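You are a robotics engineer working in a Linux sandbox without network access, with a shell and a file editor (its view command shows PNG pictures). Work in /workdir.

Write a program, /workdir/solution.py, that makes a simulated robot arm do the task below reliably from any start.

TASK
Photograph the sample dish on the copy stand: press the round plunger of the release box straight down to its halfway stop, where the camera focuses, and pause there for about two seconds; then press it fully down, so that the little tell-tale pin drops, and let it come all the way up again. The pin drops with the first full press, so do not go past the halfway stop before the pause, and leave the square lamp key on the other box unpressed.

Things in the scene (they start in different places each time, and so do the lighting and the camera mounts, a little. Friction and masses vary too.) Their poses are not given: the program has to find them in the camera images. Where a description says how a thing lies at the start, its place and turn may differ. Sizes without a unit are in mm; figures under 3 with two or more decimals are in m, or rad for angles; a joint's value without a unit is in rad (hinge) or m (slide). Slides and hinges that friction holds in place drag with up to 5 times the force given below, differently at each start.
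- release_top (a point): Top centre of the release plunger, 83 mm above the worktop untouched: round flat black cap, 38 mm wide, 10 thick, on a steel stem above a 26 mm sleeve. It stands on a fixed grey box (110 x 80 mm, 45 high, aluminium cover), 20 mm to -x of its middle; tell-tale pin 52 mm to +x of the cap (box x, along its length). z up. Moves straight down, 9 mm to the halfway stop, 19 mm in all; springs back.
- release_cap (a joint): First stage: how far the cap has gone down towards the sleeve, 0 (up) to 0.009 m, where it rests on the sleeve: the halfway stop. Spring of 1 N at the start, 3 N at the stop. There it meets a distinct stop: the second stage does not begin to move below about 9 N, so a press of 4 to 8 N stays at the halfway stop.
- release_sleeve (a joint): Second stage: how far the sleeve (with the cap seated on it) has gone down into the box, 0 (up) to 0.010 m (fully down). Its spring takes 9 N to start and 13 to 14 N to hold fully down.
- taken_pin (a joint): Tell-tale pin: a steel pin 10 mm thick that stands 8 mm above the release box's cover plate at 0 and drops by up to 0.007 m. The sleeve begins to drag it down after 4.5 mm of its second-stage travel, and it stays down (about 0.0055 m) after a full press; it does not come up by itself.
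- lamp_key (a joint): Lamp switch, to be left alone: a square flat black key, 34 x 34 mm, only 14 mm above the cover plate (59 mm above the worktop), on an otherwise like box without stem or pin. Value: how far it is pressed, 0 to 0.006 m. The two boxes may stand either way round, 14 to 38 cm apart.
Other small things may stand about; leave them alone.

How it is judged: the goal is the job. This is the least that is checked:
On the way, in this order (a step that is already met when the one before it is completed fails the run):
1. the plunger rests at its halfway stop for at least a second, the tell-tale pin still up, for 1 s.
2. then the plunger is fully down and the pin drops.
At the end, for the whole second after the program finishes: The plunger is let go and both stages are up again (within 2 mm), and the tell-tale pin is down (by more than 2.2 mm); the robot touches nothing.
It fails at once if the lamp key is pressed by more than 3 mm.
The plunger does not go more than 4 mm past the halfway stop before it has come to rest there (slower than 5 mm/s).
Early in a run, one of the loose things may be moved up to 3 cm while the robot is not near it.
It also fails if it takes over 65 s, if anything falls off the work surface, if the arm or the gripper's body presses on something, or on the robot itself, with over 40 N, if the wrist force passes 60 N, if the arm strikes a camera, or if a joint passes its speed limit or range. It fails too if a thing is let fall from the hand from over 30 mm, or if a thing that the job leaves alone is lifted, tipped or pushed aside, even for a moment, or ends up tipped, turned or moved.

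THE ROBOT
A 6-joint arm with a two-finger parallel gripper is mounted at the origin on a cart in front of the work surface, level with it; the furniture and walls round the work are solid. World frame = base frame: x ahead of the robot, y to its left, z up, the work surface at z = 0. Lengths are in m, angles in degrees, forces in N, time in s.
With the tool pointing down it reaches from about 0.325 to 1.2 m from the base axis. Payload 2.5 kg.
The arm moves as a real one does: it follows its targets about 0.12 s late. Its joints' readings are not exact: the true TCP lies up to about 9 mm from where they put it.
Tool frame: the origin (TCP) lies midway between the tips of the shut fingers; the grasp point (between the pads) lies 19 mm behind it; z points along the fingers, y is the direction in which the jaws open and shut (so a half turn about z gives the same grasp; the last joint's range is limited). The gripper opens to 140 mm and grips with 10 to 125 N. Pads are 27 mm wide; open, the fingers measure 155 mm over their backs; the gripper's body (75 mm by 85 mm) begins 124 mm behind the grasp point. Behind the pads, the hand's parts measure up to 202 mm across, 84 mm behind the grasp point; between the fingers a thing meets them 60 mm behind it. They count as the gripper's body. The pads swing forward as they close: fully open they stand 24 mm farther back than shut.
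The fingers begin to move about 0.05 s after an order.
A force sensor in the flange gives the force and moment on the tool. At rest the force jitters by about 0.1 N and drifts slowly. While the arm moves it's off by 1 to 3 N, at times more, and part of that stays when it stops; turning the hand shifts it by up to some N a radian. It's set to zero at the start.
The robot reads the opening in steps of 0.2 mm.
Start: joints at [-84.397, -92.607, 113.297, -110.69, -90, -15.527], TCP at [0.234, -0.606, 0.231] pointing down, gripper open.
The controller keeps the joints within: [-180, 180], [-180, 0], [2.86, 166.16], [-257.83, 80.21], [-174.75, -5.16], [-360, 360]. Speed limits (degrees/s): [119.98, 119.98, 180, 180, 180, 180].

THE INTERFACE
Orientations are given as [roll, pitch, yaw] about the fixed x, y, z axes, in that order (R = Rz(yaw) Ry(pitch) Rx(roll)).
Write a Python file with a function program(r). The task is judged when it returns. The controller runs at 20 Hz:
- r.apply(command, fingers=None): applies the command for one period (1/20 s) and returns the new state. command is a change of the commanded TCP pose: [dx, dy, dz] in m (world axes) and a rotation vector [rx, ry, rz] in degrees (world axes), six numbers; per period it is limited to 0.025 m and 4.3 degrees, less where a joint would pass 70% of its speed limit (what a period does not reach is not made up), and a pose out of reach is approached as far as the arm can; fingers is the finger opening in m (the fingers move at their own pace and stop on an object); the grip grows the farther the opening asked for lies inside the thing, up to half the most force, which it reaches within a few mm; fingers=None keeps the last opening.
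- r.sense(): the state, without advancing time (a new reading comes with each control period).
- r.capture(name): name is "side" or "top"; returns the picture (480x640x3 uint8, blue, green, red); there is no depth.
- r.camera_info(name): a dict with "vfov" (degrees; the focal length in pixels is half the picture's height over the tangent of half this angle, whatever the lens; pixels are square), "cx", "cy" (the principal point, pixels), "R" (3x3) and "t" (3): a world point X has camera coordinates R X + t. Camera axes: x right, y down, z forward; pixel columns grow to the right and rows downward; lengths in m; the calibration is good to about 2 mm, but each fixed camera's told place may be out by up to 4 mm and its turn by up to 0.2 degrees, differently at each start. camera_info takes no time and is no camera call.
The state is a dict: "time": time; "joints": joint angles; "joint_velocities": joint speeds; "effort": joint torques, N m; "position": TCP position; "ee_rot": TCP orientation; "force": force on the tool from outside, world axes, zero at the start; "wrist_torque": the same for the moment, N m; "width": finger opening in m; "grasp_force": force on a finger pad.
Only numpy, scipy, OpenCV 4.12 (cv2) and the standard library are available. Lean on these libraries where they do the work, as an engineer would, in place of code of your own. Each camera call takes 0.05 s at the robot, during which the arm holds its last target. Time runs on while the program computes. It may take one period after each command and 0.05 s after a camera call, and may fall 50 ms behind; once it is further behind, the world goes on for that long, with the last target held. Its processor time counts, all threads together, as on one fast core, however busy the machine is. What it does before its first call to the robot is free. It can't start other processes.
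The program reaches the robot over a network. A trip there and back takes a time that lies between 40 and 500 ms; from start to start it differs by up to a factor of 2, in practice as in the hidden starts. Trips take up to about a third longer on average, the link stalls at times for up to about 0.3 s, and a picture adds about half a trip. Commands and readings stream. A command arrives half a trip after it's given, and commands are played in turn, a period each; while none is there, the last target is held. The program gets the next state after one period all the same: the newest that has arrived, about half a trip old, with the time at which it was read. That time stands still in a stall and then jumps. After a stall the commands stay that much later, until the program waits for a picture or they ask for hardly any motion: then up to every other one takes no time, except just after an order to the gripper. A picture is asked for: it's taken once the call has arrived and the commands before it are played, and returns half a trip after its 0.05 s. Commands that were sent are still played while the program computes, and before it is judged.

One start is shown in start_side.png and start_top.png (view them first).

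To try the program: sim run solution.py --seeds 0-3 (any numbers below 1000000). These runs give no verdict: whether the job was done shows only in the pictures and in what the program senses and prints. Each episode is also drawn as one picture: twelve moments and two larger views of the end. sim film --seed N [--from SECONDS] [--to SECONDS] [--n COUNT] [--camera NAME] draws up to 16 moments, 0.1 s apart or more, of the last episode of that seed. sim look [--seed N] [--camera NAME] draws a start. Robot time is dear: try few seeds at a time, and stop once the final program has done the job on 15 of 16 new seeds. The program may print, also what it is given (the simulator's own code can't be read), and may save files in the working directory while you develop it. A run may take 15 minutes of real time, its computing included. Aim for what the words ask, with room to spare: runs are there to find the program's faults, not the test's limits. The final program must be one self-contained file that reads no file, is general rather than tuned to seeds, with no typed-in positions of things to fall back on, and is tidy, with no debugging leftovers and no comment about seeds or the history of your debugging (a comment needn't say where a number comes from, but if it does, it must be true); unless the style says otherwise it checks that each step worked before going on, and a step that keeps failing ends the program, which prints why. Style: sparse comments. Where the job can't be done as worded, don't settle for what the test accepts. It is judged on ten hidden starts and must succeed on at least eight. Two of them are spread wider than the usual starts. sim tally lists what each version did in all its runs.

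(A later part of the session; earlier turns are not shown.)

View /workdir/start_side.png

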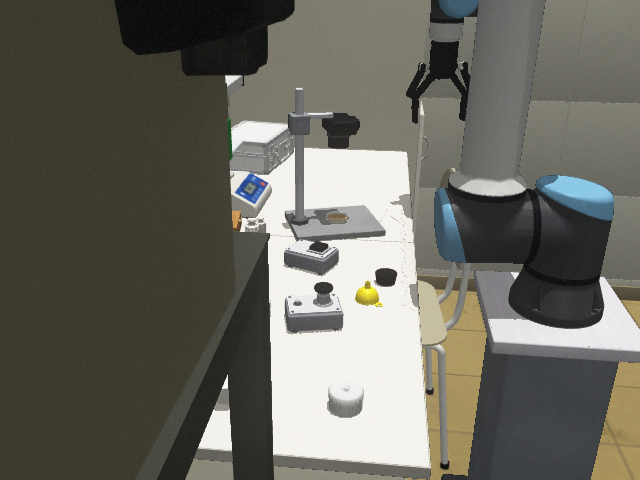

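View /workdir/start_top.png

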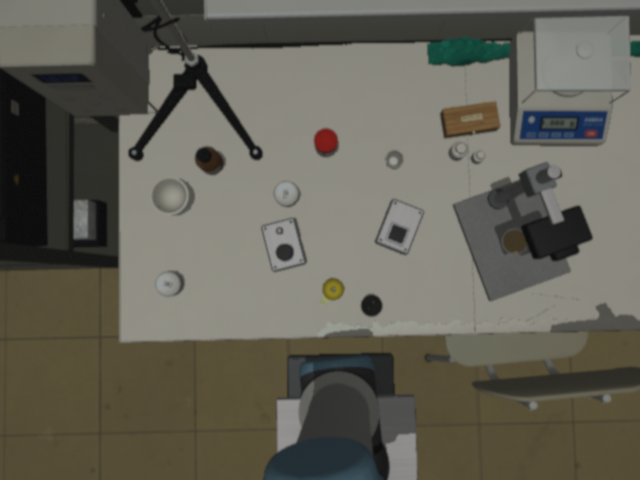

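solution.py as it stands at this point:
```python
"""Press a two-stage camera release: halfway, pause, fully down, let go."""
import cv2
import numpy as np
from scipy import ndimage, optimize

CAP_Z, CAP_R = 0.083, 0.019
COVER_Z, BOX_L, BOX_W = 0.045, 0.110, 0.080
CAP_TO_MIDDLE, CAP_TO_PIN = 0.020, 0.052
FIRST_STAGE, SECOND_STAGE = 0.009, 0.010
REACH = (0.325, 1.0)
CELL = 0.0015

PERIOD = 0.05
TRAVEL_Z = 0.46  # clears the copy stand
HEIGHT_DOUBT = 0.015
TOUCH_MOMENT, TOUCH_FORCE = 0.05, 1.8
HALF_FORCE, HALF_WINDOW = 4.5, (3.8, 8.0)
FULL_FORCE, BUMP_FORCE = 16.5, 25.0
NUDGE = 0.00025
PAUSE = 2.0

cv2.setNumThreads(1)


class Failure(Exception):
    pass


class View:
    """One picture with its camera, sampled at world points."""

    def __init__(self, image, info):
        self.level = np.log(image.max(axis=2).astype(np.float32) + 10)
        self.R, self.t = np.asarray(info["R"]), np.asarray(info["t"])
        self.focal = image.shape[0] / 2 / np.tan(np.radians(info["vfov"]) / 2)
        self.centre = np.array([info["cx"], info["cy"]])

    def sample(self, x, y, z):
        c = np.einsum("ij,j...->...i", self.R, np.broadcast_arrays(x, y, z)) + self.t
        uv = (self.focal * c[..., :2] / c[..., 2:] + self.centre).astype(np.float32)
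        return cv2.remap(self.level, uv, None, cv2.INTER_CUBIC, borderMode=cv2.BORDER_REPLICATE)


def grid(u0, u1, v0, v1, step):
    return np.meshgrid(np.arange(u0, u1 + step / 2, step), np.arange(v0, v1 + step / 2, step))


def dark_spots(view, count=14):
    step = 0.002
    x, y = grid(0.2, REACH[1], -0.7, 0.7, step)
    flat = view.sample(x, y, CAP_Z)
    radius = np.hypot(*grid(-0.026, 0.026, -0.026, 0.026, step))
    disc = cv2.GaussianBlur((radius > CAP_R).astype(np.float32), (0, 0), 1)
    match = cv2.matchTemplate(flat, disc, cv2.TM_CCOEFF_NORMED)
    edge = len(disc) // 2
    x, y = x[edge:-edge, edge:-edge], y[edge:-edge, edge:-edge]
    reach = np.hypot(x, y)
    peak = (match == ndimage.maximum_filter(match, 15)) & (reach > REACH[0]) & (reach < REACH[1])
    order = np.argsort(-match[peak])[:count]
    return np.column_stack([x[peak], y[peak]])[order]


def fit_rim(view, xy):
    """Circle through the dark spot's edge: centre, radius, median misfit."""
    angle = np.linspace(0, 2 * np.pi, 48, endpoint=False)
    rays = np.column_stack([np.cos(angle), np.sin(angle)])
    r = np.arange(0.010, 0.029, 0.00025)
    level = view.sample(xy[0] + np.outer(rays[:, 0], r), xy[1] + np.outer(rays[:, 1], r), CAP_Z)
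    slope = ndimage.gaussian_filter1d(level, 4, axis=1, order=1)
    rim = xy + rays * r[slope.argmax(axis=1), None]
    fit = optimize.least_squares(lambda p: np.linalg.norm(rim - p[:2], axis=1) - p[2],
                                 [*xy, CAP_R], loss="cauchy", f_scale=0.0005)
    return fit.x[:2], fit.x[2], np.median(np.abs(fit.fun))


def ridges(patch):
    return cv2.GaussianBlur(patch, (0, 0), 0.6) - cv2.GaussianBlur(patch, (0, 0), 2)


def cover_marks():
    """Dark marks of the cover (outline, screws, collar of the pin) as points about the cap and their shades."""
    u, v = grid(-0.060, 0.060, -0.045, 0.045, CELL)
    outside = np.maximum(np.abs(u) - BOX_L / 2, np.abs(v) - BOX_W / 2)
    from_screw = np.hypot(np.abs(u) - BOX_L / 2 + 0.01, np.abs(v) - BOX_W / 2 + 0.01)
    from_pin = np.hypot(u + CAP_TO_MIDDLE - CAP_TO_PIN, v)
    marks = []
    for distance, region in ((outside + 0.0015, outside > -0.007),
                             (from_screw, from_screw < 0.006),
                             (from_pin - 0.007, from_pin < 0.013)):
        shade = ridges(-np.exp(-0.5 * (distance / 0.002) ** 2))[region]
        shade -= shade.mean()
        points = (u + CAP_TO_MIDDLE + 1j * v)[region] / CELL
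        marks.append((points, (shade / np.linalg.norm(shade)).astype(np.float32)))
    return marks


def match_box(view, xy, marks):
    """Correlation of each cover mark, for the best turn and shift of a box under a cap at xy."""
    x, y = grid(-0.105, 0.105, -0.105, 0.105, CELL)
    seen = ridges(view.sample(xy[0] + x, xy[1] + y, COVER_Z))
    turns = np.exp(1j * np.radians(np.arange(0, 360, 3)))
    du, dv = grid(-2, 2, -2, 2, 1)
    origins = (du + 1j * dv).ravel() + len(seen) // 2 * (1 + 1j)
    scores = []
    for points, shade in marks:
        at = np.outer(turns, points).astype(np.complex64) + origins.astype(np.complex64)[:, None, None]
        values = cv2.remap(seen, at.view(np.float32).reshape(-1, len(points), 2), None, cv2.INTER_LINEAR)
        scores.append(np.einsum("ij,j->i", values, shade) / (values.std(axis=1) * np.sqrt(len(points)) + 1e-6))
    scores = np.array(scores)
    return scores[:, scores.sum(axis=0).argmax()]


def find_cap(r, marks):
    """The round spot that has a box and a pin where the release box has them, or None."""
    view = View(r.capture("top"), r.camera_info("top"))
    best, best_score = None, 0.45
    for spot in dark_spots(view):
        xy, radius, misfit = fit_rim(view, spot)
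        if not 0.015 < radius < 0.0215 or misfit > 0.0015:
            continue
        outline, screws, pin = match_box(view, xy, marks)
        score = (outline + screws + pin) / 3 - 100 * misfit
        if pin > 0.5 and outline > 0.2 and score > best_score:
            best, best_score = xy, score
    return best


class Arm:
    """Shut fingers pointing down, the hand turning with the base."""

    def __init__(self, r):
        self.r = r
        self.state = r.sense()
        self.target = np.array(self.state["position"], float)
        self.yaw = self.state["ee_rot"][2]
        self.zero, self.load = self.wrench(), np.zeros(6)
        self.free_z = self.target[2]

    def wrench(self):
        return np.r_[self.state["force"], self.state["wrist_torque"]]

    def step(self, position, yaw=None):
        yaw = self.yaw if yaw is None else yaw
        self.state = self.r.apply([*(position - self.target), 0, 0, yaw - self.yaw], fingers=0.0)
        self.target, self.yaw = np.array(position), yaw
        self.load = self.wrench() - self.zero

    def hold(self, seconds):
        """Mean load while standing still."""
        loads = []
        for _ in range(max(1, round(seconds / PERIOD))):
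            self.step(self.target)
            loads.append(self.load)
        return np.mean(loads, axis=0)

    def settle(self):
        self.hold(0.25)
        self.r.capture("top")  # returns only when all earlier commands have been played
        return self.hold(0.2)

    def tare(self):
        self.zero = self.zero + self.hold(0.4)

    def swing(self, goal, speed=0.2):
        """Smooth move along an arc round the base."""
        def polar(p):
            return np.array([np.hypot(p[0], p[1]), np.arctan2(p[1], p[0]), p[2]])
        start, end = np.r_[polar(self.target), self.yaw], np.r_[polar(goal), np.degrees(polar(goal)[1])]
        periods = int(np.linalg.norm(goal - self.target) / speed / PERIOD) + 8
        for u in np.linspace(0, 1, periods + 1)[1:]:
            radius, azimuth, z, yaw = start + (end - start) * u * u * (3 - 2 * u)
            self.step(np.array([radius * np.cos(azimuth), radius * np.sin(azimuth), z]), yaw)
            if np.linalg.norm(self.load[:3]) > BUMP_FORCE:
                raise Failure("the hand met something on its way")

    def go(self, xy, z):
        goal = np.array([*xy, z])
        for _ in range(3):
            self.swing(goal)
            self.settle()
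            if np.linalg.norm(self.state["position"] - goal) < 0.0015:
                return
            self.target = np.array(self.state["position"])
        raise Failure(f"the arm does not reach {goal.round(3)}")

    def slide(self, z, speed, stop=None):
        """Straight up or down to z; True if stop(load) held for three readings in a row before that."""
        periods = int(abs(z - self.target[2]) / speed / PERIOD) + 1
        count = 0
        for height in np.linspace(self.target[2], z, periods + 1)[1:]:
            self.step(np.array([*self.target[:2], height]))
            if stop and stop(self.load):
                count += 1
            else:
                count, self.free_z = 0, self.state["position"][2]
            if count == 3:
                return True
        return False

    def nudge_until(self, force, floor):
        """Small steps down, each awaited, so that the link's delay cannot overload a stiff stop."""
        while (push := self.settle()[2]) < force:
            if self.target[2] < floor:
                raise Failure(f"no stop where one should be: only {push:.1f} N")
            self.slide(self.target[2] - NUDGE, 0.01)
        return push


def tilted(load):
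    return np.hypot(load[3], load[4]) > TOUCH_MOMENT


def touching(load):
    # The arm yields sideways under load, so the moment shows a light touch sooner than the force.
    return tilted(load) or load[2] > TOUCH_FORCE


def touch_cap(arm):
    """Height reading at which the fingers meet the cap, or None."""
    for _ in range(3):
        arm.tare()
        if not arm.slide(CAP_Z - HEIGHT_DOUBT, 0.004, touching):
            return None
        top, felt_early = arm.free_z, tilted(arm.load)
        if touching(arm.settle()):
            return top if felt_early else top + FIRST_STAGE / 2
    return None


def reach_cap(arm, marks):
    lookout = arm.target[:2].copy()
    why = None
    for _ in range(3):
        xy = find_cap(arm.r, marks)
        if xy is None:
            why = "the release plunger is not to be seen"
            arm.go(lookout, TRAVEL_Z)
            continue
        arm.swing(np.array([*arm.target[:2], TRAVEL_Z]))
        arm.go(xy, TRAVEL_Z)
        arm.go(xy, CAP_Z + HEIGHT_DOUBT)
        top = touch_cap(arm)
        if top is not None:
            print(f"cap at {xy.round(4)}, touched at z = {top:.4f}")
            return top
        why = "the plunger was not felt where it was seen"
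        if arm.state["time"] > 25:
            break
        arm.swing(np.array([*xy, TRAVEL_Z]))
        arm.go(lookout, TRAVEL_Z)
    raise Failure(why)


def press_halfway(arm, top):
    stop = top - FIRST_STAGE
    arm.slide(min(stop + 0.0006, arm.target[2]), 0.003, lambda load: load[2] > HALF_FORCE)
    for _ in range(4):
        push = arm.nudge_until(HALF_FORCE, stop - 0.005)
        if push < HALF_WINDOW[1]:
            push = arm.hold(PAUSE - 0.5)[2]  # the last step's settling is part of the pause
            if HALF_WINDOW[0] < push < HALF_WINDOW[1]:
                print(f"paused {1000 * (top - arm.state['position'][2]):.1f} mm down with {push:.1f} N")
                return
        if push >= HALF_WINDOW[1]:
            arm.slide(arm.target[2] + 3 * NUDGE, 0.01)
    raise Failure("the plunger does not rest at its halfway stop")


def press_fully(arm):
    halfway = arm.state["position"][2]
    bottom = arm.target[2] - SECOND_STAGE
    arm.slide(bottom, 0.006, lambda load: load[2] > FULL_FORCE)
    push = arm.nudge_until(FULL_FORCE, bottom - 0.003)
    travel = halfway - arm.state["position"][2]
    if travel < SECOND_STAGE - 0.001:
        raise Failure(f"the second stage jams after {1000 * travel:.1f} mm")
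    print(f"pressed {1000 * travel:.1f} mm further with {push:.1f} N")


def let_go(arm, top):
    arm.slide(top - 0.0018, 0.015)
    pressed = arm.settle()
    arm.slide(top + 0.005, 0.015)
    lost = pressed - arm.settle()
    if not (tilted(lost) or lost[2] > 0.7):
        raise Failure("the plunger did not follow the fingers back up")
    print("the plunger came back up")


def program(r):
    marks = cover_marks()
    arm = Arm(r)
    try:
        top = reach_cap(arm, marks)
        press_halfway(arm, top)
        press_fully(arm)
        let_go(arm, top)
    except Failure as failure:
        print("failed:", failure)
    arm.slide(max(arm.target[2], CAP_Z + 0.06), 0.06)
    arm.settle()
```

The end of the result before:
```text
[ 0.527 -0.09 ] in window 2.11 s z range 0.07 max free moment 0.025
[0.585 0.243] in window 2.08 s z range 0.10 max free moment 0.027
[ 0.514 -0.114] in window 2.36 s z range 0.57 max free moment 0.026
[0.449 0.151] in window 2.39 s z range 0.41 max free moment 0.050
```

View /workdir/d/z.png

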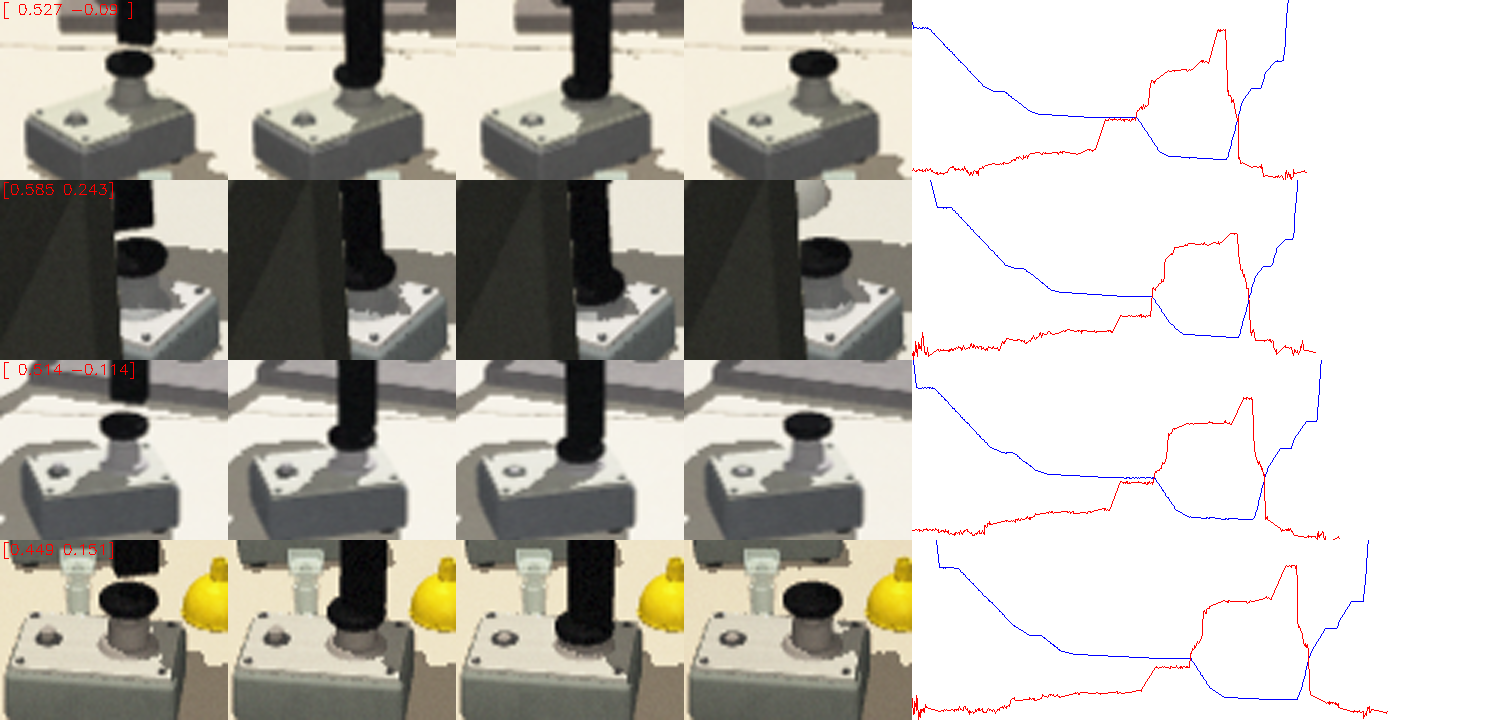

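```bash
cd /workdir; python3 - <<'E'
s=open('solution.py').read()
s=s.replace("NUDGE = 0.00025","NUDGE = 0.0002").replace("4.5, (3.8, 8.0)","4.4, (3.8, 8.0)")
s=s.replace('''    arm.slide(min(stop + 0.0006, arm.target[2]), 0.003, lambda load: load[2] > HALF_FORCE)
''','''    if arm.slide(min(stop + 0.0004, arm.target[2]), 0.003, lambda load: load[2] > HALF_FORCE):
        arm.slide(arm.free_z, 0.01)
''').replace("3 * NUDGE","1.5 * NUDGE")
open('solution.py','w').write(s)
import pickle,glob,numpy as np
np.set_printoptions(suppress=True,linewidth=200,precision=2)
for f in sorted(glob.glob('d/w1*.pkl')):
    L=pickle.load(open(f,'rb'))[0]; i=L[:,4].argmin()
    h=np.where((L[:,4]<.0982)&(L[:,4]>.082)&(np.arange(len(L))<i))[0]
    b=L[h[8:16]].mean(0); print(np.hypot(*(L[h,8:10]-b[8:10]).T)); print('lag',np.median((L[h,4]-L[h,1])[40:])/.004, 'free Fz',np.abs((L[h,7]-b[7])[L[h,4]>.086]).max())
E
sim run solution.py --seeds 100-107
```

```text
[0.01 0.   0.   0.03 0.01 0.   0.02 0.01 0.01 0.01 0.   0.01 0.01 0.01 0.01 0.01 0.   0.01 0.01 0.02 0.01 0.02 0.01 0.01 0.01 0.01 0.02 0.   0.01 0.01 0.02 0.01 0.02 0.   0.01 0.01 0.02 0.01 0.01
 0.01 0.01 0.02 0.01 0.01 0.01 0.01 0.01 0.   0.   0.   0.01 0.01 0.02 0.01 0.02 0.03 0.02 0.   0.01 0.02 0.02 0.02 0.01 0.01 0.01 0.01 0.01 0.02 0.01 0.01 0.01 0.01 0.02 0.   0.01 0.   0.01 0.01
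 0.01 0.02 0.01 0.01 0.01 0.01 0.01 0.01 0.01 0.01 0.04 0.1  0.11 0.14 0.14 0.15 0.15 0.14 0.16 0.18 0.2  0.19 0.18 0.18 0.16 0.19 0.19 0.2  0.2  0.17 0.2  0.22 0.23]
lag 0.48473060684834507 free Fz 0.767191276527862
[0.01 0.01 0.01 0.01 0.01 0.01 0.   0.02 0.02 0.01 0.01 0.01 0.   0.   0.01 0.01 0.01 0.   0.01 0.01 0.01 0.   0.01 0.02 0.02 0.02 0.03 0.01 0.02 0.01 0.03 0.02 0.02 0.02 0.   0.01 0.01 0.01 0.01
 0.01 0.01 0.02 0.01 0.01 0.02 0.01 0.01 0.01 0.01 0.01 0.02 0.01 0.02 0.01 0.02 0.01 0.02 0.02 0.01 0.02 0.02 0.03 0.01 0.01 0.01 0.01 0.03 0.02 0.01 0.01 0.01 0.02 0.01 0.01 0.01 0.01 0.03 0.02
 0.02 0.02 0.02 0.02 0.02 0.03 0.02 0.01 0.09 0.09 0.1  0.1  0.11 0.11 0.13 0.15 0.14 0.14 0.14 0.15 0.15 0.15 0.15 0.14 0.16 0.15 0.16 0.18 0.16 0.18 0.18 0.19 0.18]
lag 0.424028007712407 free Fz 1.0647461961165459
[0.01 0.01 0.02 0.01 0.01 0.01 0.   0.   0.01 0.   0.01 0.01 0.01 0.01 0.02 0.01 0.01 0.01 0.02 0.01 0.01 0.02 0.   0.01 0.01 0.01 0.01 0.02 0.02 0.01 0.01 0.01 0.01 0.01 0.01 0.02 0.02 0.   0.01
 0.02 0.01 0.02 0.02 0.01 0.01 0.01 0.02 0.01 0.01 0.02 0.   0.01 0.02 0.01 0.02 0.01 0.02 0.03 0.01 0.01 0.01 0.02 0.01 0.01 0.02 0.01 0.02 0.03 0.01 0.01 0.01 0.02 0.03 0.02 0.02 0.03 0.01 0.02
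 0.02 0.01 0.02 0.01 0.02 0.02 0.   0.01 0.02 0.01 0.01 0.02 0.04 0.1  0.11 0.11 0.12 0.12 0.13 0.12 0.15]
lag 0.5883355260781972 free Fz 0.8701308937895293
[0.01 0.01 0.01 0.01 0.   0.01 0.02 0.01 0.01 0.01 0.01 0.01 0.   0.01 0.01 0.01 0.01 0.02 0.01 0.02 0.02 0.01 0.01 0.01 0.02 0.01 0.   0.01 0.01 0.02 0.01 0.02 0.01 0.03 0.01 0.01 0.01 0.   0.02
 0.02 0.03 0.03 0.04 0.03 0.02 0.02 0.02 0.02 0.04 0.01 0.01 0.04 0.04 0.04 0.04 0.02 0.02 0.02 0.04 0.03 0.03 0.03 0.04 0.04 0.04 0.04 0.04 0.04 0.06 0.05 0.04 0.02 0.03 0.03 0.02 0.01 0.03 0.01
 0.01 0.04 0.04 0.02 0.03 0.05 0.04 0.05 0.06 0.04 0.04 0.05 0.05 0.06 0.06 0.04 0.1  0.1  0.12 0.14 0.14 0.14 0.14 0.15]
lag 0.7121082072879675 free Fz 0.6064034893560024
seed 100: ran (41.01 s, 0.76 s of it while the program computed)
  peaks (forces smoothed over 0.04 s; joint_speed as a share of its limit): {'wrist_N': 22.21, 'joint_speed': 0.22}
  printed:
    cap at [0.5401 0.0553], touched at z = 0.0849
    paused 9.3 mm down with 7.0 N
    pressed 10.4 mm further with 19.4 N
    the plunger came back up
seed 101: ran (40.57 s, 0.56 s of it while the program computed)
  peaks (forces smoothed over 0.04 s; joint_speed as a share of its limit): {'wrist_N': 19.23, 'joint_speed': 0.22}
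  printed:
    cap at [0.5527 0.0011], touched at z = 0.0848
    paused 9.2 mm down with 7.1 N
    pressed 10.3 mm further with 17.0 N
    the plunger came back up
seed 102: ran (38.63 s, 0.73 s of it while the program computed)
  peaks (forces smoothed over 0.04 s; joint_speed as a share of its limit): {'wrist_N': 20.64, 'joint_speed': 0.23}
  printed:
    cap at [0.526  0.1267], touched at z = 0.0848
    paused 9.2 mm down with 5.3 N
    pressed 10.4 mm further with 18.7 N
    the plunger came back up
seed 103: ran (42.53 s, 0.6 s of it while the program computed)
  peaks (forces smoothed over 0.04 s; joint_speed as a share of its limit): {'wrist_N': 22.19, 'joint_speed': 0.2}
  printed:
    cap at [ 0.5379 -0.1978], touched at z = 0.0849
    paused 9.2 mm down with 5.4 N
    pressed 10.4 mm further with 19.1 N
    the plunger came back up
seed 104: ran (43.35 s, 0.69 s of it while the program computed)
  peaks (forces smoothed over 0.04 s; joint_speed as a share of its limit): {'wrist_N': 21.79, 'joint_speed': 0.22}
  printed:
    cap at [0.5927 0.1044], touched at z = 0.0851
    paused 9.3 mm down with 6.9 N
    pressed 10.4 mm further with 19.6 N
    the plunger came back up
seed 105: ran (43.98 s, 0.58 s of it while the program computed)
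  peaks (forces smoothed over 0.04 s; joint_speed as a share of its limit): {'wrist_N': 21.88, 'joint_speed': 0.25}
  printed:
    cap at [0.4517 0.2642], touched at z = 0.0848
    paused 9.2 mm down with 5.2 N
    pressed 10.4 mm further with 19.0 N
    the plunger came back up
seed 106: ran (41.68 s, 1.22 s of it while the program computed)
  peaks (forces smoothed over 0.04 s; joint_speed as a share of its limit): {'wrist_N': 18.71, 'joint_speed': 0.2}
  printed:
    cap at [ 0.6058 -0.2099], touched at z = 0.0851
    paused 9.1 mm down with 5.7 N
    pressed 10.4 mm further with 16.9 N
    the plunger came back up
seed 107: ran (39.88 s, 0.7 s of it while the program computed)
  peaks (forces smoothed over 0.04 s; joint_speed as a share of its limit): {'wrist_N': 21.89, 'joint_speed': 0.24}
  printed:
    cap at [0.4544 0.1642], touched at z = 0.0846
    paused 9.2 mm down with 5.7 N
    pressed 10.5 mm further with 19.0 N
    the plunger came back up
seed 100 drawn, picture: /workdir/pics/film_17_100.png
seed 101 drawn, picture: /workdir/pics/film_17_101.png
seed 102 drawn, picture: /workdir/pics/film_17_102.png
seed 103 drawn, picture: /workdir/pics/film_17_103.png
seed 104 drawn, picture: /workdir/pics/film_17_104.png
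seed 105 drawn, picture: /workdir/pics/film_17_105.png
seed 106 drawn, picture: /workdir/pics/film_17_106.png
seed 107 drawn, picture: /workdir/pics/film_17_107.png
8 run
```

```bash
cd /workdir; python3 - <<'E'
s=open('solution.py').read()
a=s.index('def touching'); b=s.index('def reach_cap')
s=s[:a]+'''def touch_cap(arm):
    """Height reading at which the fingers meet the cap, or None."""
    loads = [np.zeros(6)] * 16

    def just_before():
        return np.median(loads[-16:-4], axis=0)

    def touching(load):
        # The arm yields sideways under load, so a jump in the moment shows a touch sooner than the force.
        loads.append(load)
        return tilted(load - just_before()) or load[2] > TOUCH_FORCE

    arm.tare()
    for _ in range(4):
        if not arm.slide(CAP_Z - HEIGHT_DOUBT, 0.004, touching):
            break
        free = just_before()
        jumped = tilted(arm.load - free)
        load = arm.settle()
        if jumped and tilted(load - free):
            return arm.free_z
        if load[2] > TOUCH_FORCE and tilted(load):
            return arm.free_z + FIRST_STAGE / 2
        if load[2] > HALF_FORCE:
            break
    return None


'''+s[b:]
s=s.replace("4.4, (3.8, 8.0)","4.7, (4.0, 8.0)")
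open('solution.py','w').write(s)
import pickle,glob,numpy as np
for f in sorted(glob.glob('d/w1*.pkl')):
    L=pickle.load(open(f,'rb'))[0]; i=L[:,4].argmin()
    h=np.where((L[:,4]<.0982)&(L[:,4]>.082)&(np.arange(len(L))<i))[0]
    j=np.array([np.hypot(*(L[k,8:10]-np.median(L[k-15:k-3,8:10],0))) for k in h[8:]])
    m=np.minimum(np.minimum(j[2:],j[1:-1]),j[:-2]); z=L[h[8:-2],4]
    print('free %.3f contact %.3f first z %.4f'%(m[z>.0856].max(),m.max(),z[np.argmax(m>.05)]))
E
sim run solution.py --seeds 200-207
```

```text
free 0.022 contact 0.137 first z 0.0846
free 0.020 contact 0.138 first z 0.0849
free 0.013 contact 0.115 first z 0.0844
free 0.031 contact 0.145 first z 0.0844
seed 200: ran (40.74 s, 0.61 s of it while the program computed)
  peaks (forces smoothed over 0.04 s; joint_speed as a share of its limit): {'wrist_N': 22.25, 'joint_speed': 0.25}
  printed:
    cap at [0.4331 0.2585], touched at z = 0.0847
    paused 9.2 mm down with 6.1 N
    pressed 10.4 mm further with 19.8 N
    the plunger came back up
seed 201: ran (42.88 s, 0.48 s of it while the program computed)
  peaks (forces smoothed over 0.04 s; joint_speed as a share of its limit): {'wrist_N': 19.69, 'joint_speed': 0.24}
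  printed:
    cap at [0.4874 0.2258], touched at z = 0.0848
    paused 9.3 mm down with 7.6 N
    pressed 10.3 mm further with 17.4 N
    the plunger came back up
seed 202: ran (39.04 s, 0.44 s of it while the program computed)
  peaks (forces smoothed over 0.04 s; joint_speed as a share of its limit): {'wrist_N': 20.91, 'joint_speed': 0.22}
  printed:
    cap at [0.4773 0.0519], touched at z = 0.0846
    paused 9.2 mm down with 7.0 N
    pressed 10.3 mm further with 18.8 N
    the plunger came back up
seed 203: ran (44.15 s, 0.58 s of it while the program computed)
  peaks (forces smoothed over 0.04 s; joint_speed as a share of its limit): {'wrist_N': 21.79, 'joint_speed': 0.25}
  printed:
    cap at [0.4324 0.2098], touched at z = 0.0847
    paused 9.2 mm down with 5.1 N
    pressed 10.4 mm further with 19.6 N
    the plunger came back up
seed 204: ran (40.33 s, 0.84 s of it while the program computed)
  peaks (forces smoothed over 0.04 s; joint_speed as a share of its limit): {'wrist_N': 21.14, 'joint_speed': 0.25}
  printed:
    cap at [0.4639 0.3102], touched at z = 0.0848
    paused 9.1 mm down with 6.8 N
    pressed 10.4 mm further with 19.1 N
    the plunger came back up
seed 205: ran (41.74 s, 0.46 s of it while the program computed)
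  peaks (forces smoothed over 0.04 s; joint_speed as a share of its limit): {'wrist_N': 18.33, 'joint_speed': 0.22}
  printed:
    cap at [0.5471 0.0374], touched at z = 0.0848
    paused 9.2 mm down with 6.5 N
    pressed 10.3 mm further with 17.0 N
    the plunger came back up
seed 206: ran (42.9 s, 0.67 s of it while the program computed)
  peaks (forces smoothed over 0.04 s; joint_speed as a share of its limit): {'wrist_N': 20.94, 'joint_speed': 0.23}
  printed:
    cap at [0.504  0.0822], touched at z = 0.0846
    paused 9.1 mm down with 7.9 N
    pressed 10.3 mm further with 19.3 N
    the plunger came back up
seed 207: ran (40.91 s, 0.39 s of it while the program computed)
  peaks (forces smoothed over 0.04 s; joint_speed as a share of its limit): {'wrist_N': 22.26, 'joint_speed': 0.23}
  printed:
    cap at [0.5486 0.2025], touched at z = 0.0849
    paused 9.2 mm down with 6.3 N
    pressed 10.3 mm further with 19.5 N
    the plunger came back up
seed 200 drawn, picture: /workdir/pics/film_25_200.png
seed 201 drawn, picture: /workdir/pics/film_25_201.png
seed 202 drawn, picture: /workdir/pics/film_25_202.png
seed 203 drawn, picture: /workdir/pics/film_25_203.png
seed 204 drawn, picture: /workdir/pics/film_25_204.png
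seed 205 drawn, picture: /workdir/pics/film_25_205.png
seed 206 drawn, picture: /workdir/pics/film_25_206.png
seed 207 drawn, picture: /workdir/pics/film_25_207.png
8 run
```

```bash
cd /workdir; sim run solution.py --seeds 208-215 | grep -v drawn; python3 - <<'E'
import cv2,glob,numpy as np
fs=[glob.glob(f'pics/film_*_{s}.png')[0] for s in range(200,216)]
t=[cv2.resize(cv2.imread(f)[860:1040,780:1020],None,fx=2,fy=2,interpolation=cv2.INTER_CUBIC) for f in fs]
cv2.imwrite('d/z.png',np.vstack([np.hstack(t[i:i+4]) for i in range(0,16,4)]))
E
sim tally
```

View /workdir/d/z.png

View /workdir/pics/film_17_106.png

```text
seed 208: ran (41.89 s, 0.71 s of it while the program computed)
  peaks (forces smoothed over 0.04 s; joint_speed as a share of its limit): {'wrist_N': 19.11, 'joint_speed': 0.24}
  printed:
    cap at [0.4326 0.2087], touched at z = 0.0846
    paused 9.1 mm down with 6.7 N
    pressed 10.3 mm further with 16.8 N
    the plunger came back up
seed 209: ran (41.04 s, 0.53 s of it while the program computed)
  peaks (forces smoothed over 0.04 s; joint_speed as a share of its limit): {'wrist_N': 21.64, 'joint_speed': 0.2}
  printed:
    cap at [ 0.4713 -0.1141], touched at z = 0.0847
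    paused 9.2 mm down with 5.3 N
    pressed 10.5 mm further with 19.2 N
    the plunger came back up
seed 210: ran (38.01 s, 0.57 s of it while the program computed)
  peaks (forces smoothed over 0.04 s; joint_speed as a share of its limit): {'wrist_N': 18.32, 'joint_speed': 0.21}
  printed:
    cap at [ 0.5038 -0.0441], touched at z = 0.0846
    paused 9.2 mm down with 7.3 N
    pressed 10.3 mm further with 17.2 N
    the plunger came back up
seed 211: ran (39.82 s, 0.66 s of it while the program computed)
  peaks (forces smoothed over 0.04 s; joint_speed as a share of its limit): {'wrist_N': 20.11, 'joint_speed': 0.24}
  printed:
    cap at [0.4545 0.227 ], touched at z = 0.0848
    paused 9.3 mm down with 7.6 N
    pressed 10.3 mm further with 17.7 N
    the plunger came back up
seed 212: ran (39.69 s, 0.41 s of it while the program computed)
  peaks (forces smoothed over 0.04 s; joint_speed as a share of its limit): {'wrist_N': 21.84, 'joint_speed': 0.2}
  printed:
    cap at [ 0.4209 -0.0927], touched at z = 0.0846
    paused 9.2 mm down with 4.9 N
    pressed 10.4 mm further with 19.9 N
    the plunger came back up
seed 213: ran (39.88 s, 1.38 s of it while the program computed)
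  peaks (forces smoothed over 0.04 s; joint_speed as a share of its limit): {'wrist_N': 21.49, 'joint_speed': 0.22}
  printed:
    cap at [0.4783 0.0089], touched at z = 0.0846
    paused 9.2 mm down with 8.0 N
    pressed 10.3 mm further with 18.9 N
    the plunger came back up
seed 214: ran (40.91 s, 0.67 s of it while the program computed)
  peaks (forces smoothed over 0.04 s; joint_speed as a share of its limit): {'wrist_N': 20.57, 'joint_speed': 0.22}
  printed:
    cap at [0.5425 0.0372], touched at z = 0.0855
    paused 9.9 mm down with 4.9 N
    pressed 10.3 mm further with 18.4 N
    the plunger came back up
seed 215: ran (44.39 s, 0.42 s of it while the program computed)
  peaks (forces smoothed over 0.04 s; joint_speed as a share of its limit): {'wrist_N': 22.1, 'joint_speed': 0.23}
  printed:
    cap at [0.5616 0.1112], touched at z = 0.0849
    paused 9.2 mm down with 5.8 N
    pressed 10.4 mm further with 18.8 N
    the plunger came back up
8 run
version 1, grab.py: 4 runs, on seeds 0-3; peak wrist force 0 N, highest fall 0 mm, largest shift of a thing to be left alone 0 mm
version 2, probe.py: 1 runs, on seeds 2; peak wrist force 36 N, highest fall 0 mm, largest shift of a thing to be left alone 0 mm
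version 3, dev.py: 4 runs, on seeds 0-1,17,20; peak wrist force 23 N, highest fall 0 mm, largest shift of a thing to be left alone 0 mm
version 4, solution.py: 8 runs, on seeds 100-107; peak wrist force 22 N, highest fall 0 mm, largest shift of a thing to be left alone 0 mm
version 5, solution.py as it stands: 16 runs, on seeds 200-215; peak wrist force 22 N, highest fall 0 mm, largest shift of a thing to be left alone 0 mm
```

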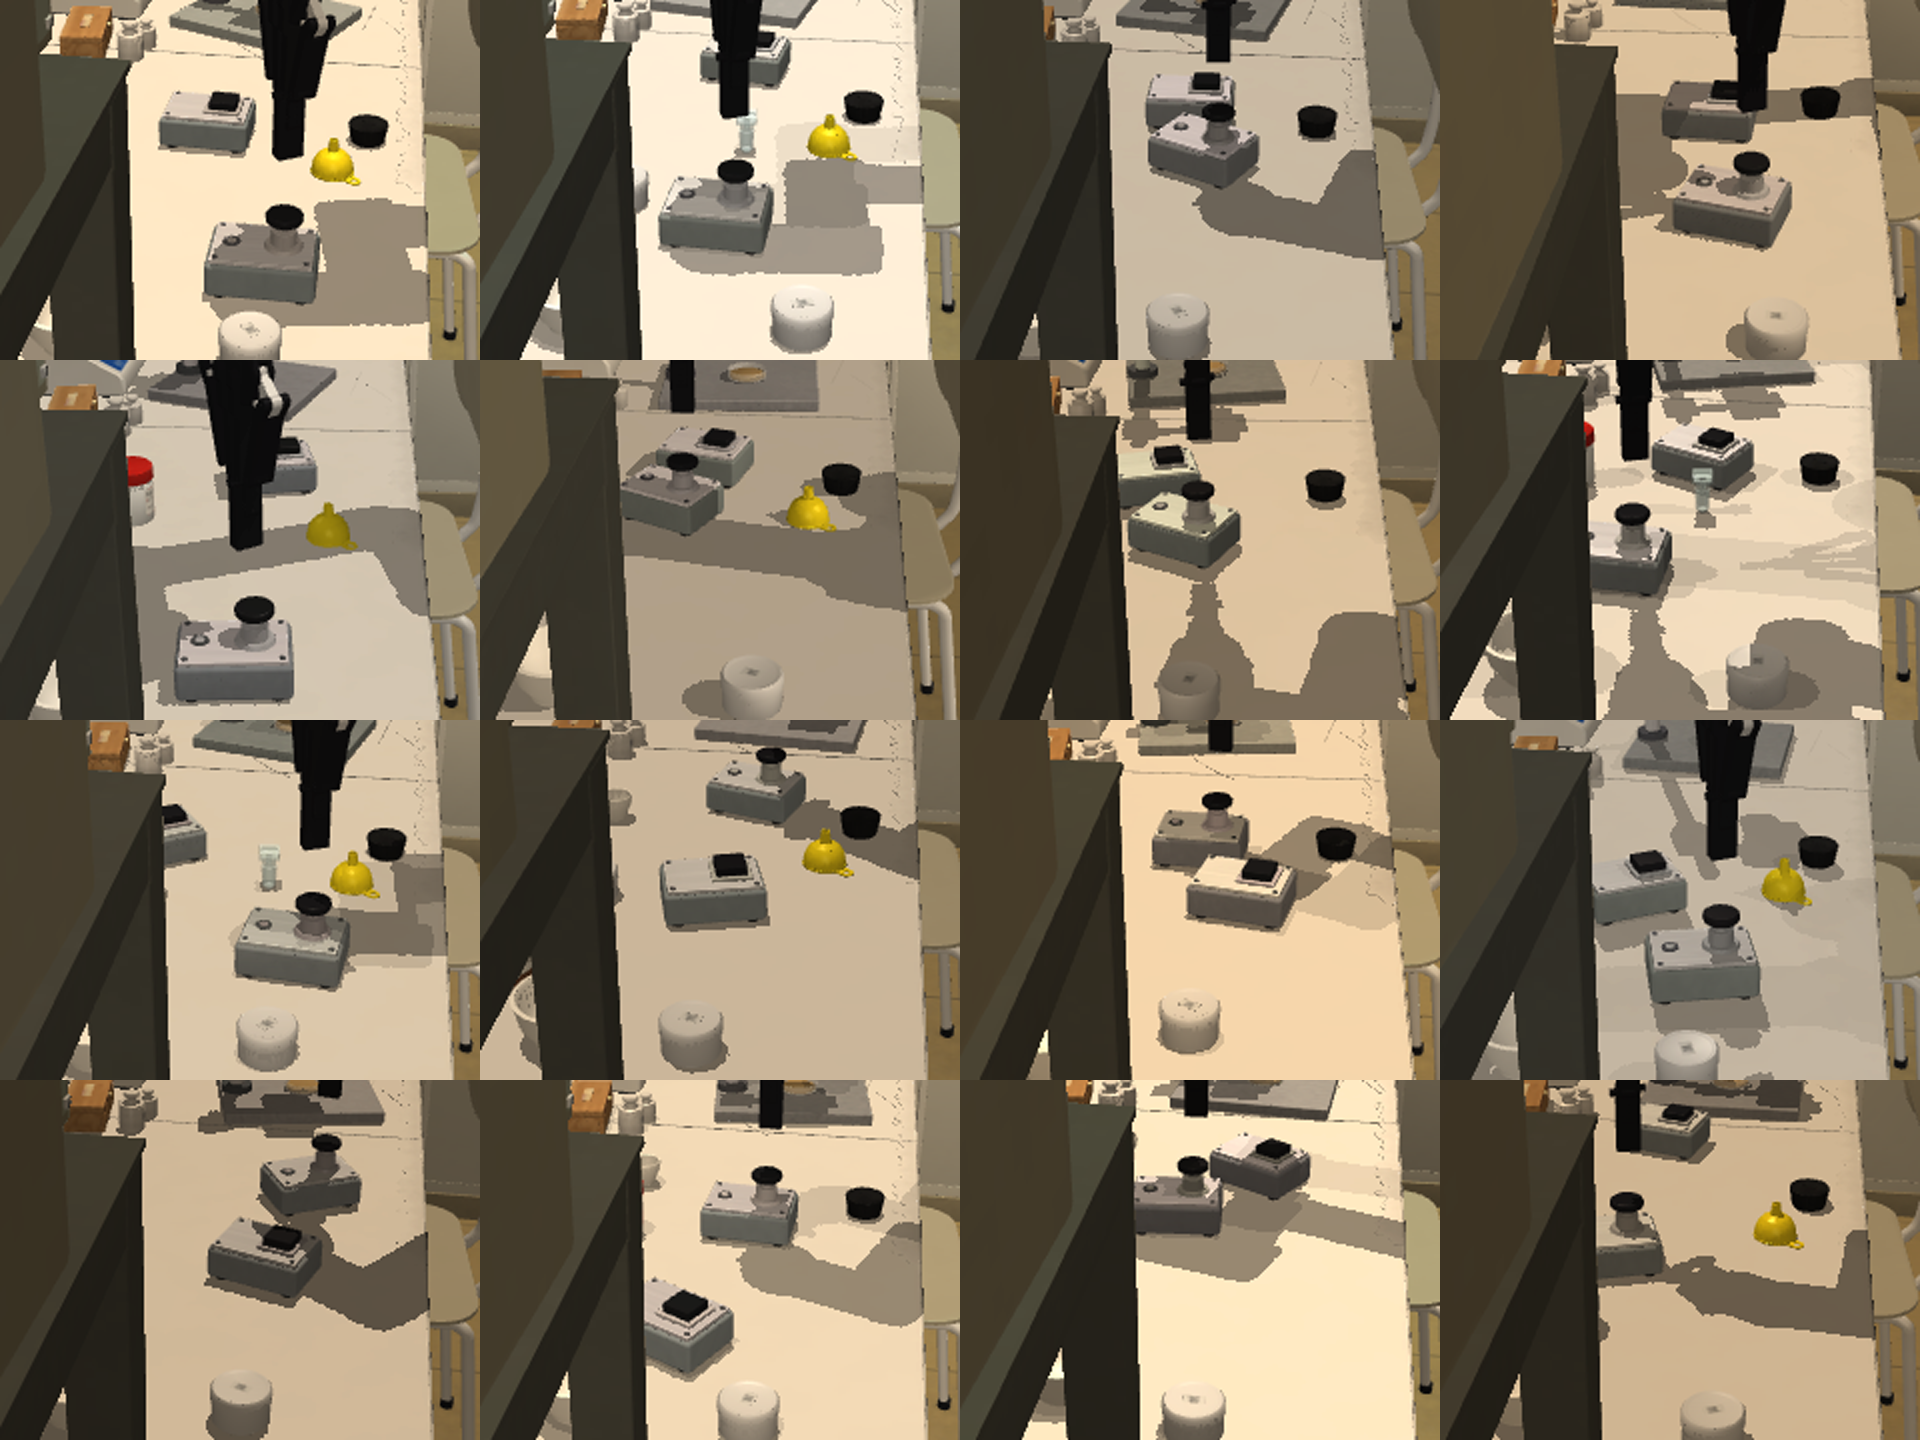

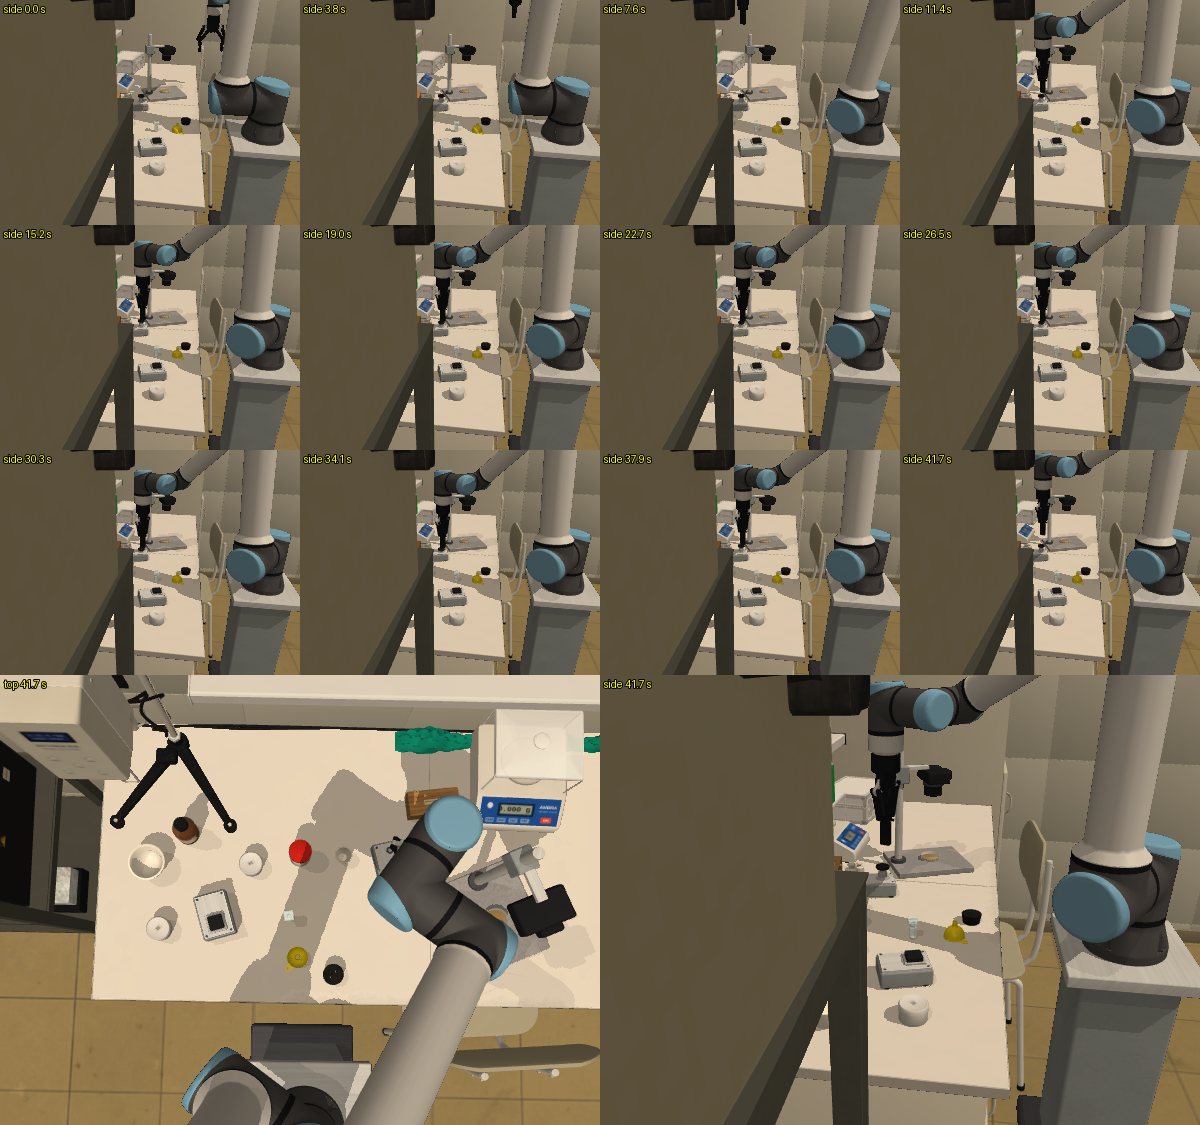

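```bash
cd /workdir; rm -rf grab.py probe.py dev.py wrap.py vis.py t?.py a.py b.py m.py d __pycache__; cat solution.py; ls
```

```text
"""Press a two-stage camera release: halfway, pause, fully down, let go."""
import cv2
import numpy as np
from scipy import ndimage, optimize

CAP_Z, CAP_R = 0.083, 0.019
COVER_Z, BOX_L, BOX_W = 0.045, 0.110, 0.080
CAP_TO_MIDDLE, CAP_TO_PIN = 0.020, 0.052
FIRST_STAGE, SECOND_STAGE = 0.009, 0.010
REACH = (0.325, 1.0)
CELL = 0.0015

PERIOD = 0.05
TRAVEL_Z = 0.46  # clears the copy stand
HEIGHT_DOUBT = 0.015
TOUCH_MOMENT, TOUCH_FORCE = 0.05, 1.8
HALF_FORCE, HALF_WINDOW = 4.7, (4.0, 8.0)
FULL_FORCE, BUMP_FORCE = 16.5, 25.0
NUDGE = 0.0002
PAUSE = 2.0

cv2.setNumThreads(1)


class Failure(Exception):
    pass


class View:
    """One picture with its camera, sampled at world points."""

    def __init__(self, image, info):
        self.level = np.log(image.max(axis=2).astype(np.float32) + 10)
        self.R, self.t = np.asarray(info["R"]), np.asarray(info["t"])
        self.focal = image.shape[0] / 2 / np.tan(np.radians(info["vfov"]) / 2)
        self.centre = np.array([info["cx"], info["cy"]])

    def sample(self, x, y, z):
        c = np.einsum("ij,j...->...i", self.R, np.broadcast_arrays(x, y, z)) + self.t
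        uv = (self.focal * c[..., :2] / c[..., 2:] + self.centre).astype(np.float32)
        return cv2.remap(self.level, uv, None, cv2.INTER_CUBIC, borderMode=cv2.BORDER_REPLICATE)


def grid(u0, u1, v0, v1, step):
    return np.meshgrid(np.arange(u0, u1 + step / 2, step), np.arange(v0, v1 + step / 2, step))


def dark_spots(view, count=14):
    step = 0.002
    x, y = grid(0.2, REACH[1], -0.7, 0.7, step)
    flat = view.sample(x, y, CAP_Z)
    radius = np.hypot(*grid(-0.026, 0.026, -0.026, 0.026, step))
    disc = cv2.GaussianBlur((radius > CAP_R).astype(np.float32), (0, 0), 1)
    match = cv2.matchTemplate(flat, disc, cv2.TM_CCOEFF_NORMED)
    edge = len(disc) // 2
    x, y = x[edge:-edge, edge:-edge], y[edge:-edge, edge:-edge]
    reach = np.hypot(x, y)
    peak = (match == ndimage.maximum_filter(match, 15)) & (reach > REACH[0]) & (reach < REACH[1])
    order = np.argsort(-match[peak])[:count]
    return np.column_stack([x[peak], y[peak]])[order]


def fit_rim(view, xy):
    """Circle through the dark spot's edge: centre, radius, median misfit."""
    angle = np.linspace(0, 2 * np.pi, 48, endpoint=False)
    rays = np.column_stack([np.cos(angle), np.sin(angle)])
    r = np.arange(0.010, 0.029, 0.00025)
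    level = view.sample(xy[0] + np.outer(rays[:, 0], r), xy[1] + np.outer(rays[:, 1], r), CAP_Z)
    slope = ndimage.gaussian_filter1d(level, 4, axis=1, order=1)
    rim = xy + rays * r[slope.argmax(axis=1), None]
    fit = optimize.least_squares(lambda p: np.linalg.norm(rim - p[:2], axis=1) - p[2],
                                 [*xy, CAP_R], loss="cauchy", f_scale=0.0005)
    return fit.x[:2], fit.x[2], np.median(np.abs(fit.fun))


def ridges(patch):
    return cv2.GaussianBlur(patch, (0, 0), 0.6) - cv2.GaussianBlur(patch, (0, 0), 2)


def cover_marks():
    """Dark marks of the cover (outline, screws, collar of the pin) as points about the cap and their shades."""
    u, v = grid(-0.060, 0.060, -0.045, 0.045, CELL)
    outside = np.maximum(np.abs(u) - BOX_L / 2, np.abs(v) - BOX_W / 2)
    from_screw = np.hypot(np.abs(u) - BOX_L / 2 + 0.01, np.abs(v) - BOX_W / 2 + 0.01)
    from_pin = np.hypot(u + CAP_TO_MIDDLE - CAP_TO_PIN, v)
    marks = []
    for distance, region in ((outside + 0.0015, outside > -0.007),
                             (from_screw, from_screw < 0.006),
                             (from_pin - 0.007, from_pin < 0.013)):
        shade = ridges(-np.exp(-0.5 * (distance / 0.002) ** 2))[region]
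        shade -= shade.mean()
        points = (u + CAP_TO_MIDDLE + 1j * v)[region] / CELL
        marks.append((points, (shade / np.linalg.norm(shade)).astype(np.float32)))
    return marks


def match_box(view, xy, marks):
    """Correlation of each cover mark, for the best turn and shift of a box under a cap at xy."""
    x, y = grid(-0.105, 0.105, -0.105, 0.105, CELL)
    seen = ridges(view.sample(xy[0] + x, xy[1] + y, COVER_Z))
    turns = np.exp(1j * np.radians(np.arange(0, 360, 3)))
    du, dv = grid(-2, 2, -2, 2, 1)
    origins = (du + 1j * dv).ravel() + len(seen) // 2 * (1 + 1j)
    scores = []
    for points, shade in marks:
        at = np.outer(turns, points).astype(np.complex64) + origins.astype(np.complex64)[:, None, None]
        values = cv2.remap(seen, at.view(np.float32).reshape(-1, len(points), 2), None, cv2.INTER_LINEAR)
        scores.append(np.einsum("ij,j->i", values, shade) / (values.std(axis=1) * np.sqrt(len(points)) + 1e-6))
    scores = np.array(scores)
    return scores[:, scores.sum(axis=0).argmax()]


def find_cap(r, marks):
    """The round spot that has a box and a pin where the release box has them, or None."""
    view = View(r.capture("top"), r.camera_info("top"))
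    best, best_score = None, 0.45
    for spot in dark_spots(view):
        xy, radius, misfit = fit_rim(view, spot)
        if not 0.015 < radius < 0.0215 or misfit > 0.0015:
            continue
        outline, screws, pin = match_box(view, xy, marks)
        score = (outline + screws + pin) / 3 - 100 * misfit
        if pin > 0.5 and outline > 0.2 and score > best_score:
            best, best_score = xy, score
    return best


class Arm:
    """Shut fingers pointing down, the hand turning with the base."""

    def __init__(self, r):
        self.r = r
        self.state = r.sense()
        self.target = np.array(self.state["position"], float)
        self.yaw = self.state["ee_rot"][2]
        self.zero, self.load = self.wrench(), np.zeros(6)
        self.free_z = self.target[2]

    def wrench(self):
        return np.r_[self.state["force"], self.state["wrist_torque"]]

    def step(self, position, yaw=None):
        yaw = self.yaw if yaw is None else yaw
        self.state = self.r.apply([*(position - self.target), 0, 0, yaw - self.yaw], fingers=0.0)
        self.target, self.yaw = np.array(position), yaw
        self.load = self.wrench() - self.zero

    def hold(self, seconds):
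        """Mean load while standing still."""
        loads = []
        for _ in range(max(1, round(seconds / PERIOD))):
            self.step(self.target)
            loads.append(self.load)
        return np.mean(loads, axis=0)

    def settle(self):
        self.hold(0.25)
        self.r.capture("top")  # returns only when all earlier commands have been played
        return self.hold(0.2)

    def tare(self):
        self.zero = self.zero + self.hold(0.4)

    def swing(self, goal, speed=0.2):
        """Smooth move along an arc round the base."""
        def polar(p):
            return np.array([np.hypot(p[0], p[1]), np.arctan2(p[1], p[0]), p[2]])
        start, end = np.r_[polar(self.target), self.yaw], np.r_[polar(goal), np.degrees(polar(goal)[1])]
        periods = int(np.linalg.norm(goal - self.target) / speed / PERIOD) + 8
        for u in np.linspace(0, 1, periods + 1)[1:]:
            radius, azimuth, z, yaw = start + (end - start) * u * u * (3 - 2 * u)
            self.step(np.array([radius * np.cos(azimuth), radius * np.sin(azimuth), z]), yaw)
            if np.linalg.norm(self.load[:3]) > BUMP_FORCE:
                raise Failure("the hand met something on its way")

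    def go(self, xy, z):
        goal = np.array([*xy, z])
        for _ in range(3):
            self.swing(goal)
            self.settle()
            if np.linalg.norm(self.state["position"] - goal) < 0.0015:
                return
            self.target = np.array(self.state["position"])
        raise Failure(f"the arm does not reach {goal.round(3)}")

    def slide(self, z, speed, stop=None):
        """Straight up or down to z; True if stop(load) held for three readings in a row before that."""
        periods = int(abs(z - self.target[2]) / speed / PERIOD) + 1
        count = 0
        for height in np.linspace(self.target[2], z, periods + 1)[1:]:
            self.step(np.array([*self.target[:2], height]))
            if stop and stop(self.load):
                count += 1
            else:
                count, self.free_z = 0, self.state["position"][2]
            if count == 3:
                return True
        return False

    def nudge_until(self, force, floor):
        """Small steps down, each awaited, so that the link's delay cannot overload a stiff stop."""
        while (push := self.settle()[2]) < force:
            if self.target[2] < floor:
                raise Failure(f"no stop where one should be: only {push:.1f} N")
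            self.slide(self.target[2] - NUDGE, 0.01)
        return push


def tilted(load):
    return np.hypot(load[3], load[4]) > TOUCH_MOMENT


def touch_cap(arm):
    """Height reading at which the fingers meet the cap, or None."""
    loads = [np.zeros(6)] * 16

    def just_before():
        return np.median(loads[-16:-4], axis=0)

    def touching(load):
        # The arm yields sideways under load, so a jump in the moment shows a touch sooner than the force.
        loads.append(load)
        return tilted(load - just_before()) or load[2] > TOUCH_FORCE

    arm.tare()
    for _ in range(4):
        if not arm.slide(CAP_Z - HEIGHT_DOUBT, 0.004, touching):
            break
        free = just_before()
        jumped = tilted(arm.load - free)
        load = arm.settle()
        if jumped and tilted(load - free):
            return arm.free_z
        if load[2] > TOUCH_FORCE and tilted(load):
            return arm.free_z + FIRST_STAGE / 2
        if load[2] > HALF_FORCE:
            break
    return None


def reach_cap(arm, marks):
    lookout = arm.target[:2].copy()
    why = None
    for _ in range(3):
        xy = find_cap(arm.r, marks)
        if xy is None:
            why = "the release plunger is not to be seen"
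            arm.go(lookout, TRAVEL_Z)
            continue
        arm.swing(np.array([*arm.target[:2], TRAVEL_Z]))
        arm.go(xy, TRAVEL_Z)
        arm.go(xy, CAP_Z + HEIGHT_DOUBT)
        top = touch_cap(arm)
        if top is not None:
            print(f"cap at {xy.round(4)}, touched at z = {top:.4f}")
            return top
        why = "the plunger was not felt where it was seen"
        if arm.state["time"] > 25:
            break
        arm.swing(np.array([*xy, TRAVEL_Z]))
        arm.go(lookout, TRAVEL_Z)
    raise Failure(why)


def press_halfway(arm, top):
    stop = top - FIRST_STAGE
    if arm.slide(min(stop + 0.0004, arm.target[2]), 0.003, lambda load: load[2] > HALF_FORCE):
        arm.slide(arm.free_z, 0.01)
    for _ in range(4):
        push = arm.nudge_until(HALF_FORCE, stop - 0.005)
        if push < HALF_WINDOW[1]:
            push = arm.hold(PAUSE - 0.5)[2]  # the last step's settling is part of the pause
            if HALF_WINDOW[0] < push < HALF_WINDOW[1]:
                print(f"paused {1000 * (top - arm.state['position'][2]):.1f} mm down with {push:.1f} N")
                return
        if push >= HALF_WINDOW[1]:
            arm.slide(arm.target[2] + 1.5 * NUDGE, 0.01)
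    raise Failure("the plunger does not rest at its halfway stop")


def press_fully(arm):
    halfway = arm.state["position"][2]
    bottom = arm.target[2] - SECOND_STAGE
    arm.slide(bottom, 0.006, lambda load: load[2] > FULL_FORCE)
    push = arm.nudge_until(FULL_FORCE, bottom - 0.003)
    travel = halfway - arm.state["position"][2]
    if travel < SECOND_STAGE - 0.001:
        raise Failure(f"the second stage jams after {1000 * travel:.1f} mm")
    print(f"pressed {1000 * travel:.1f} mm further with {push:.1f} N")


def let_go(arm, top):
    arm.slide(top - 0.0018, 0.015)
    pressed = arm.settle()
    arm.slide(top + 0.005, 0.015)
    lost = pressed - arm.settle()
    if not (tilted(lost) or lost[2] > 0.7):
        raise Failure("the plunger did not follow the fingers back up")
    print("the plunger came back up")


def program(r):
    marks = cover_marks()
    arm = Arm(r)
    try:
        top = reach_cap(arm, marks)
        press_halfway(arm, top)
        press_fully(arm)
        let_go(arm, top)
    except Failure as failure:
        print("failed:", failure)
    arm.slide(max(arm.target[2], CAP_Z + 0.06), 0.06)
    arm.settle()
pics
solution.py
start_side.png
start_top.png
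```

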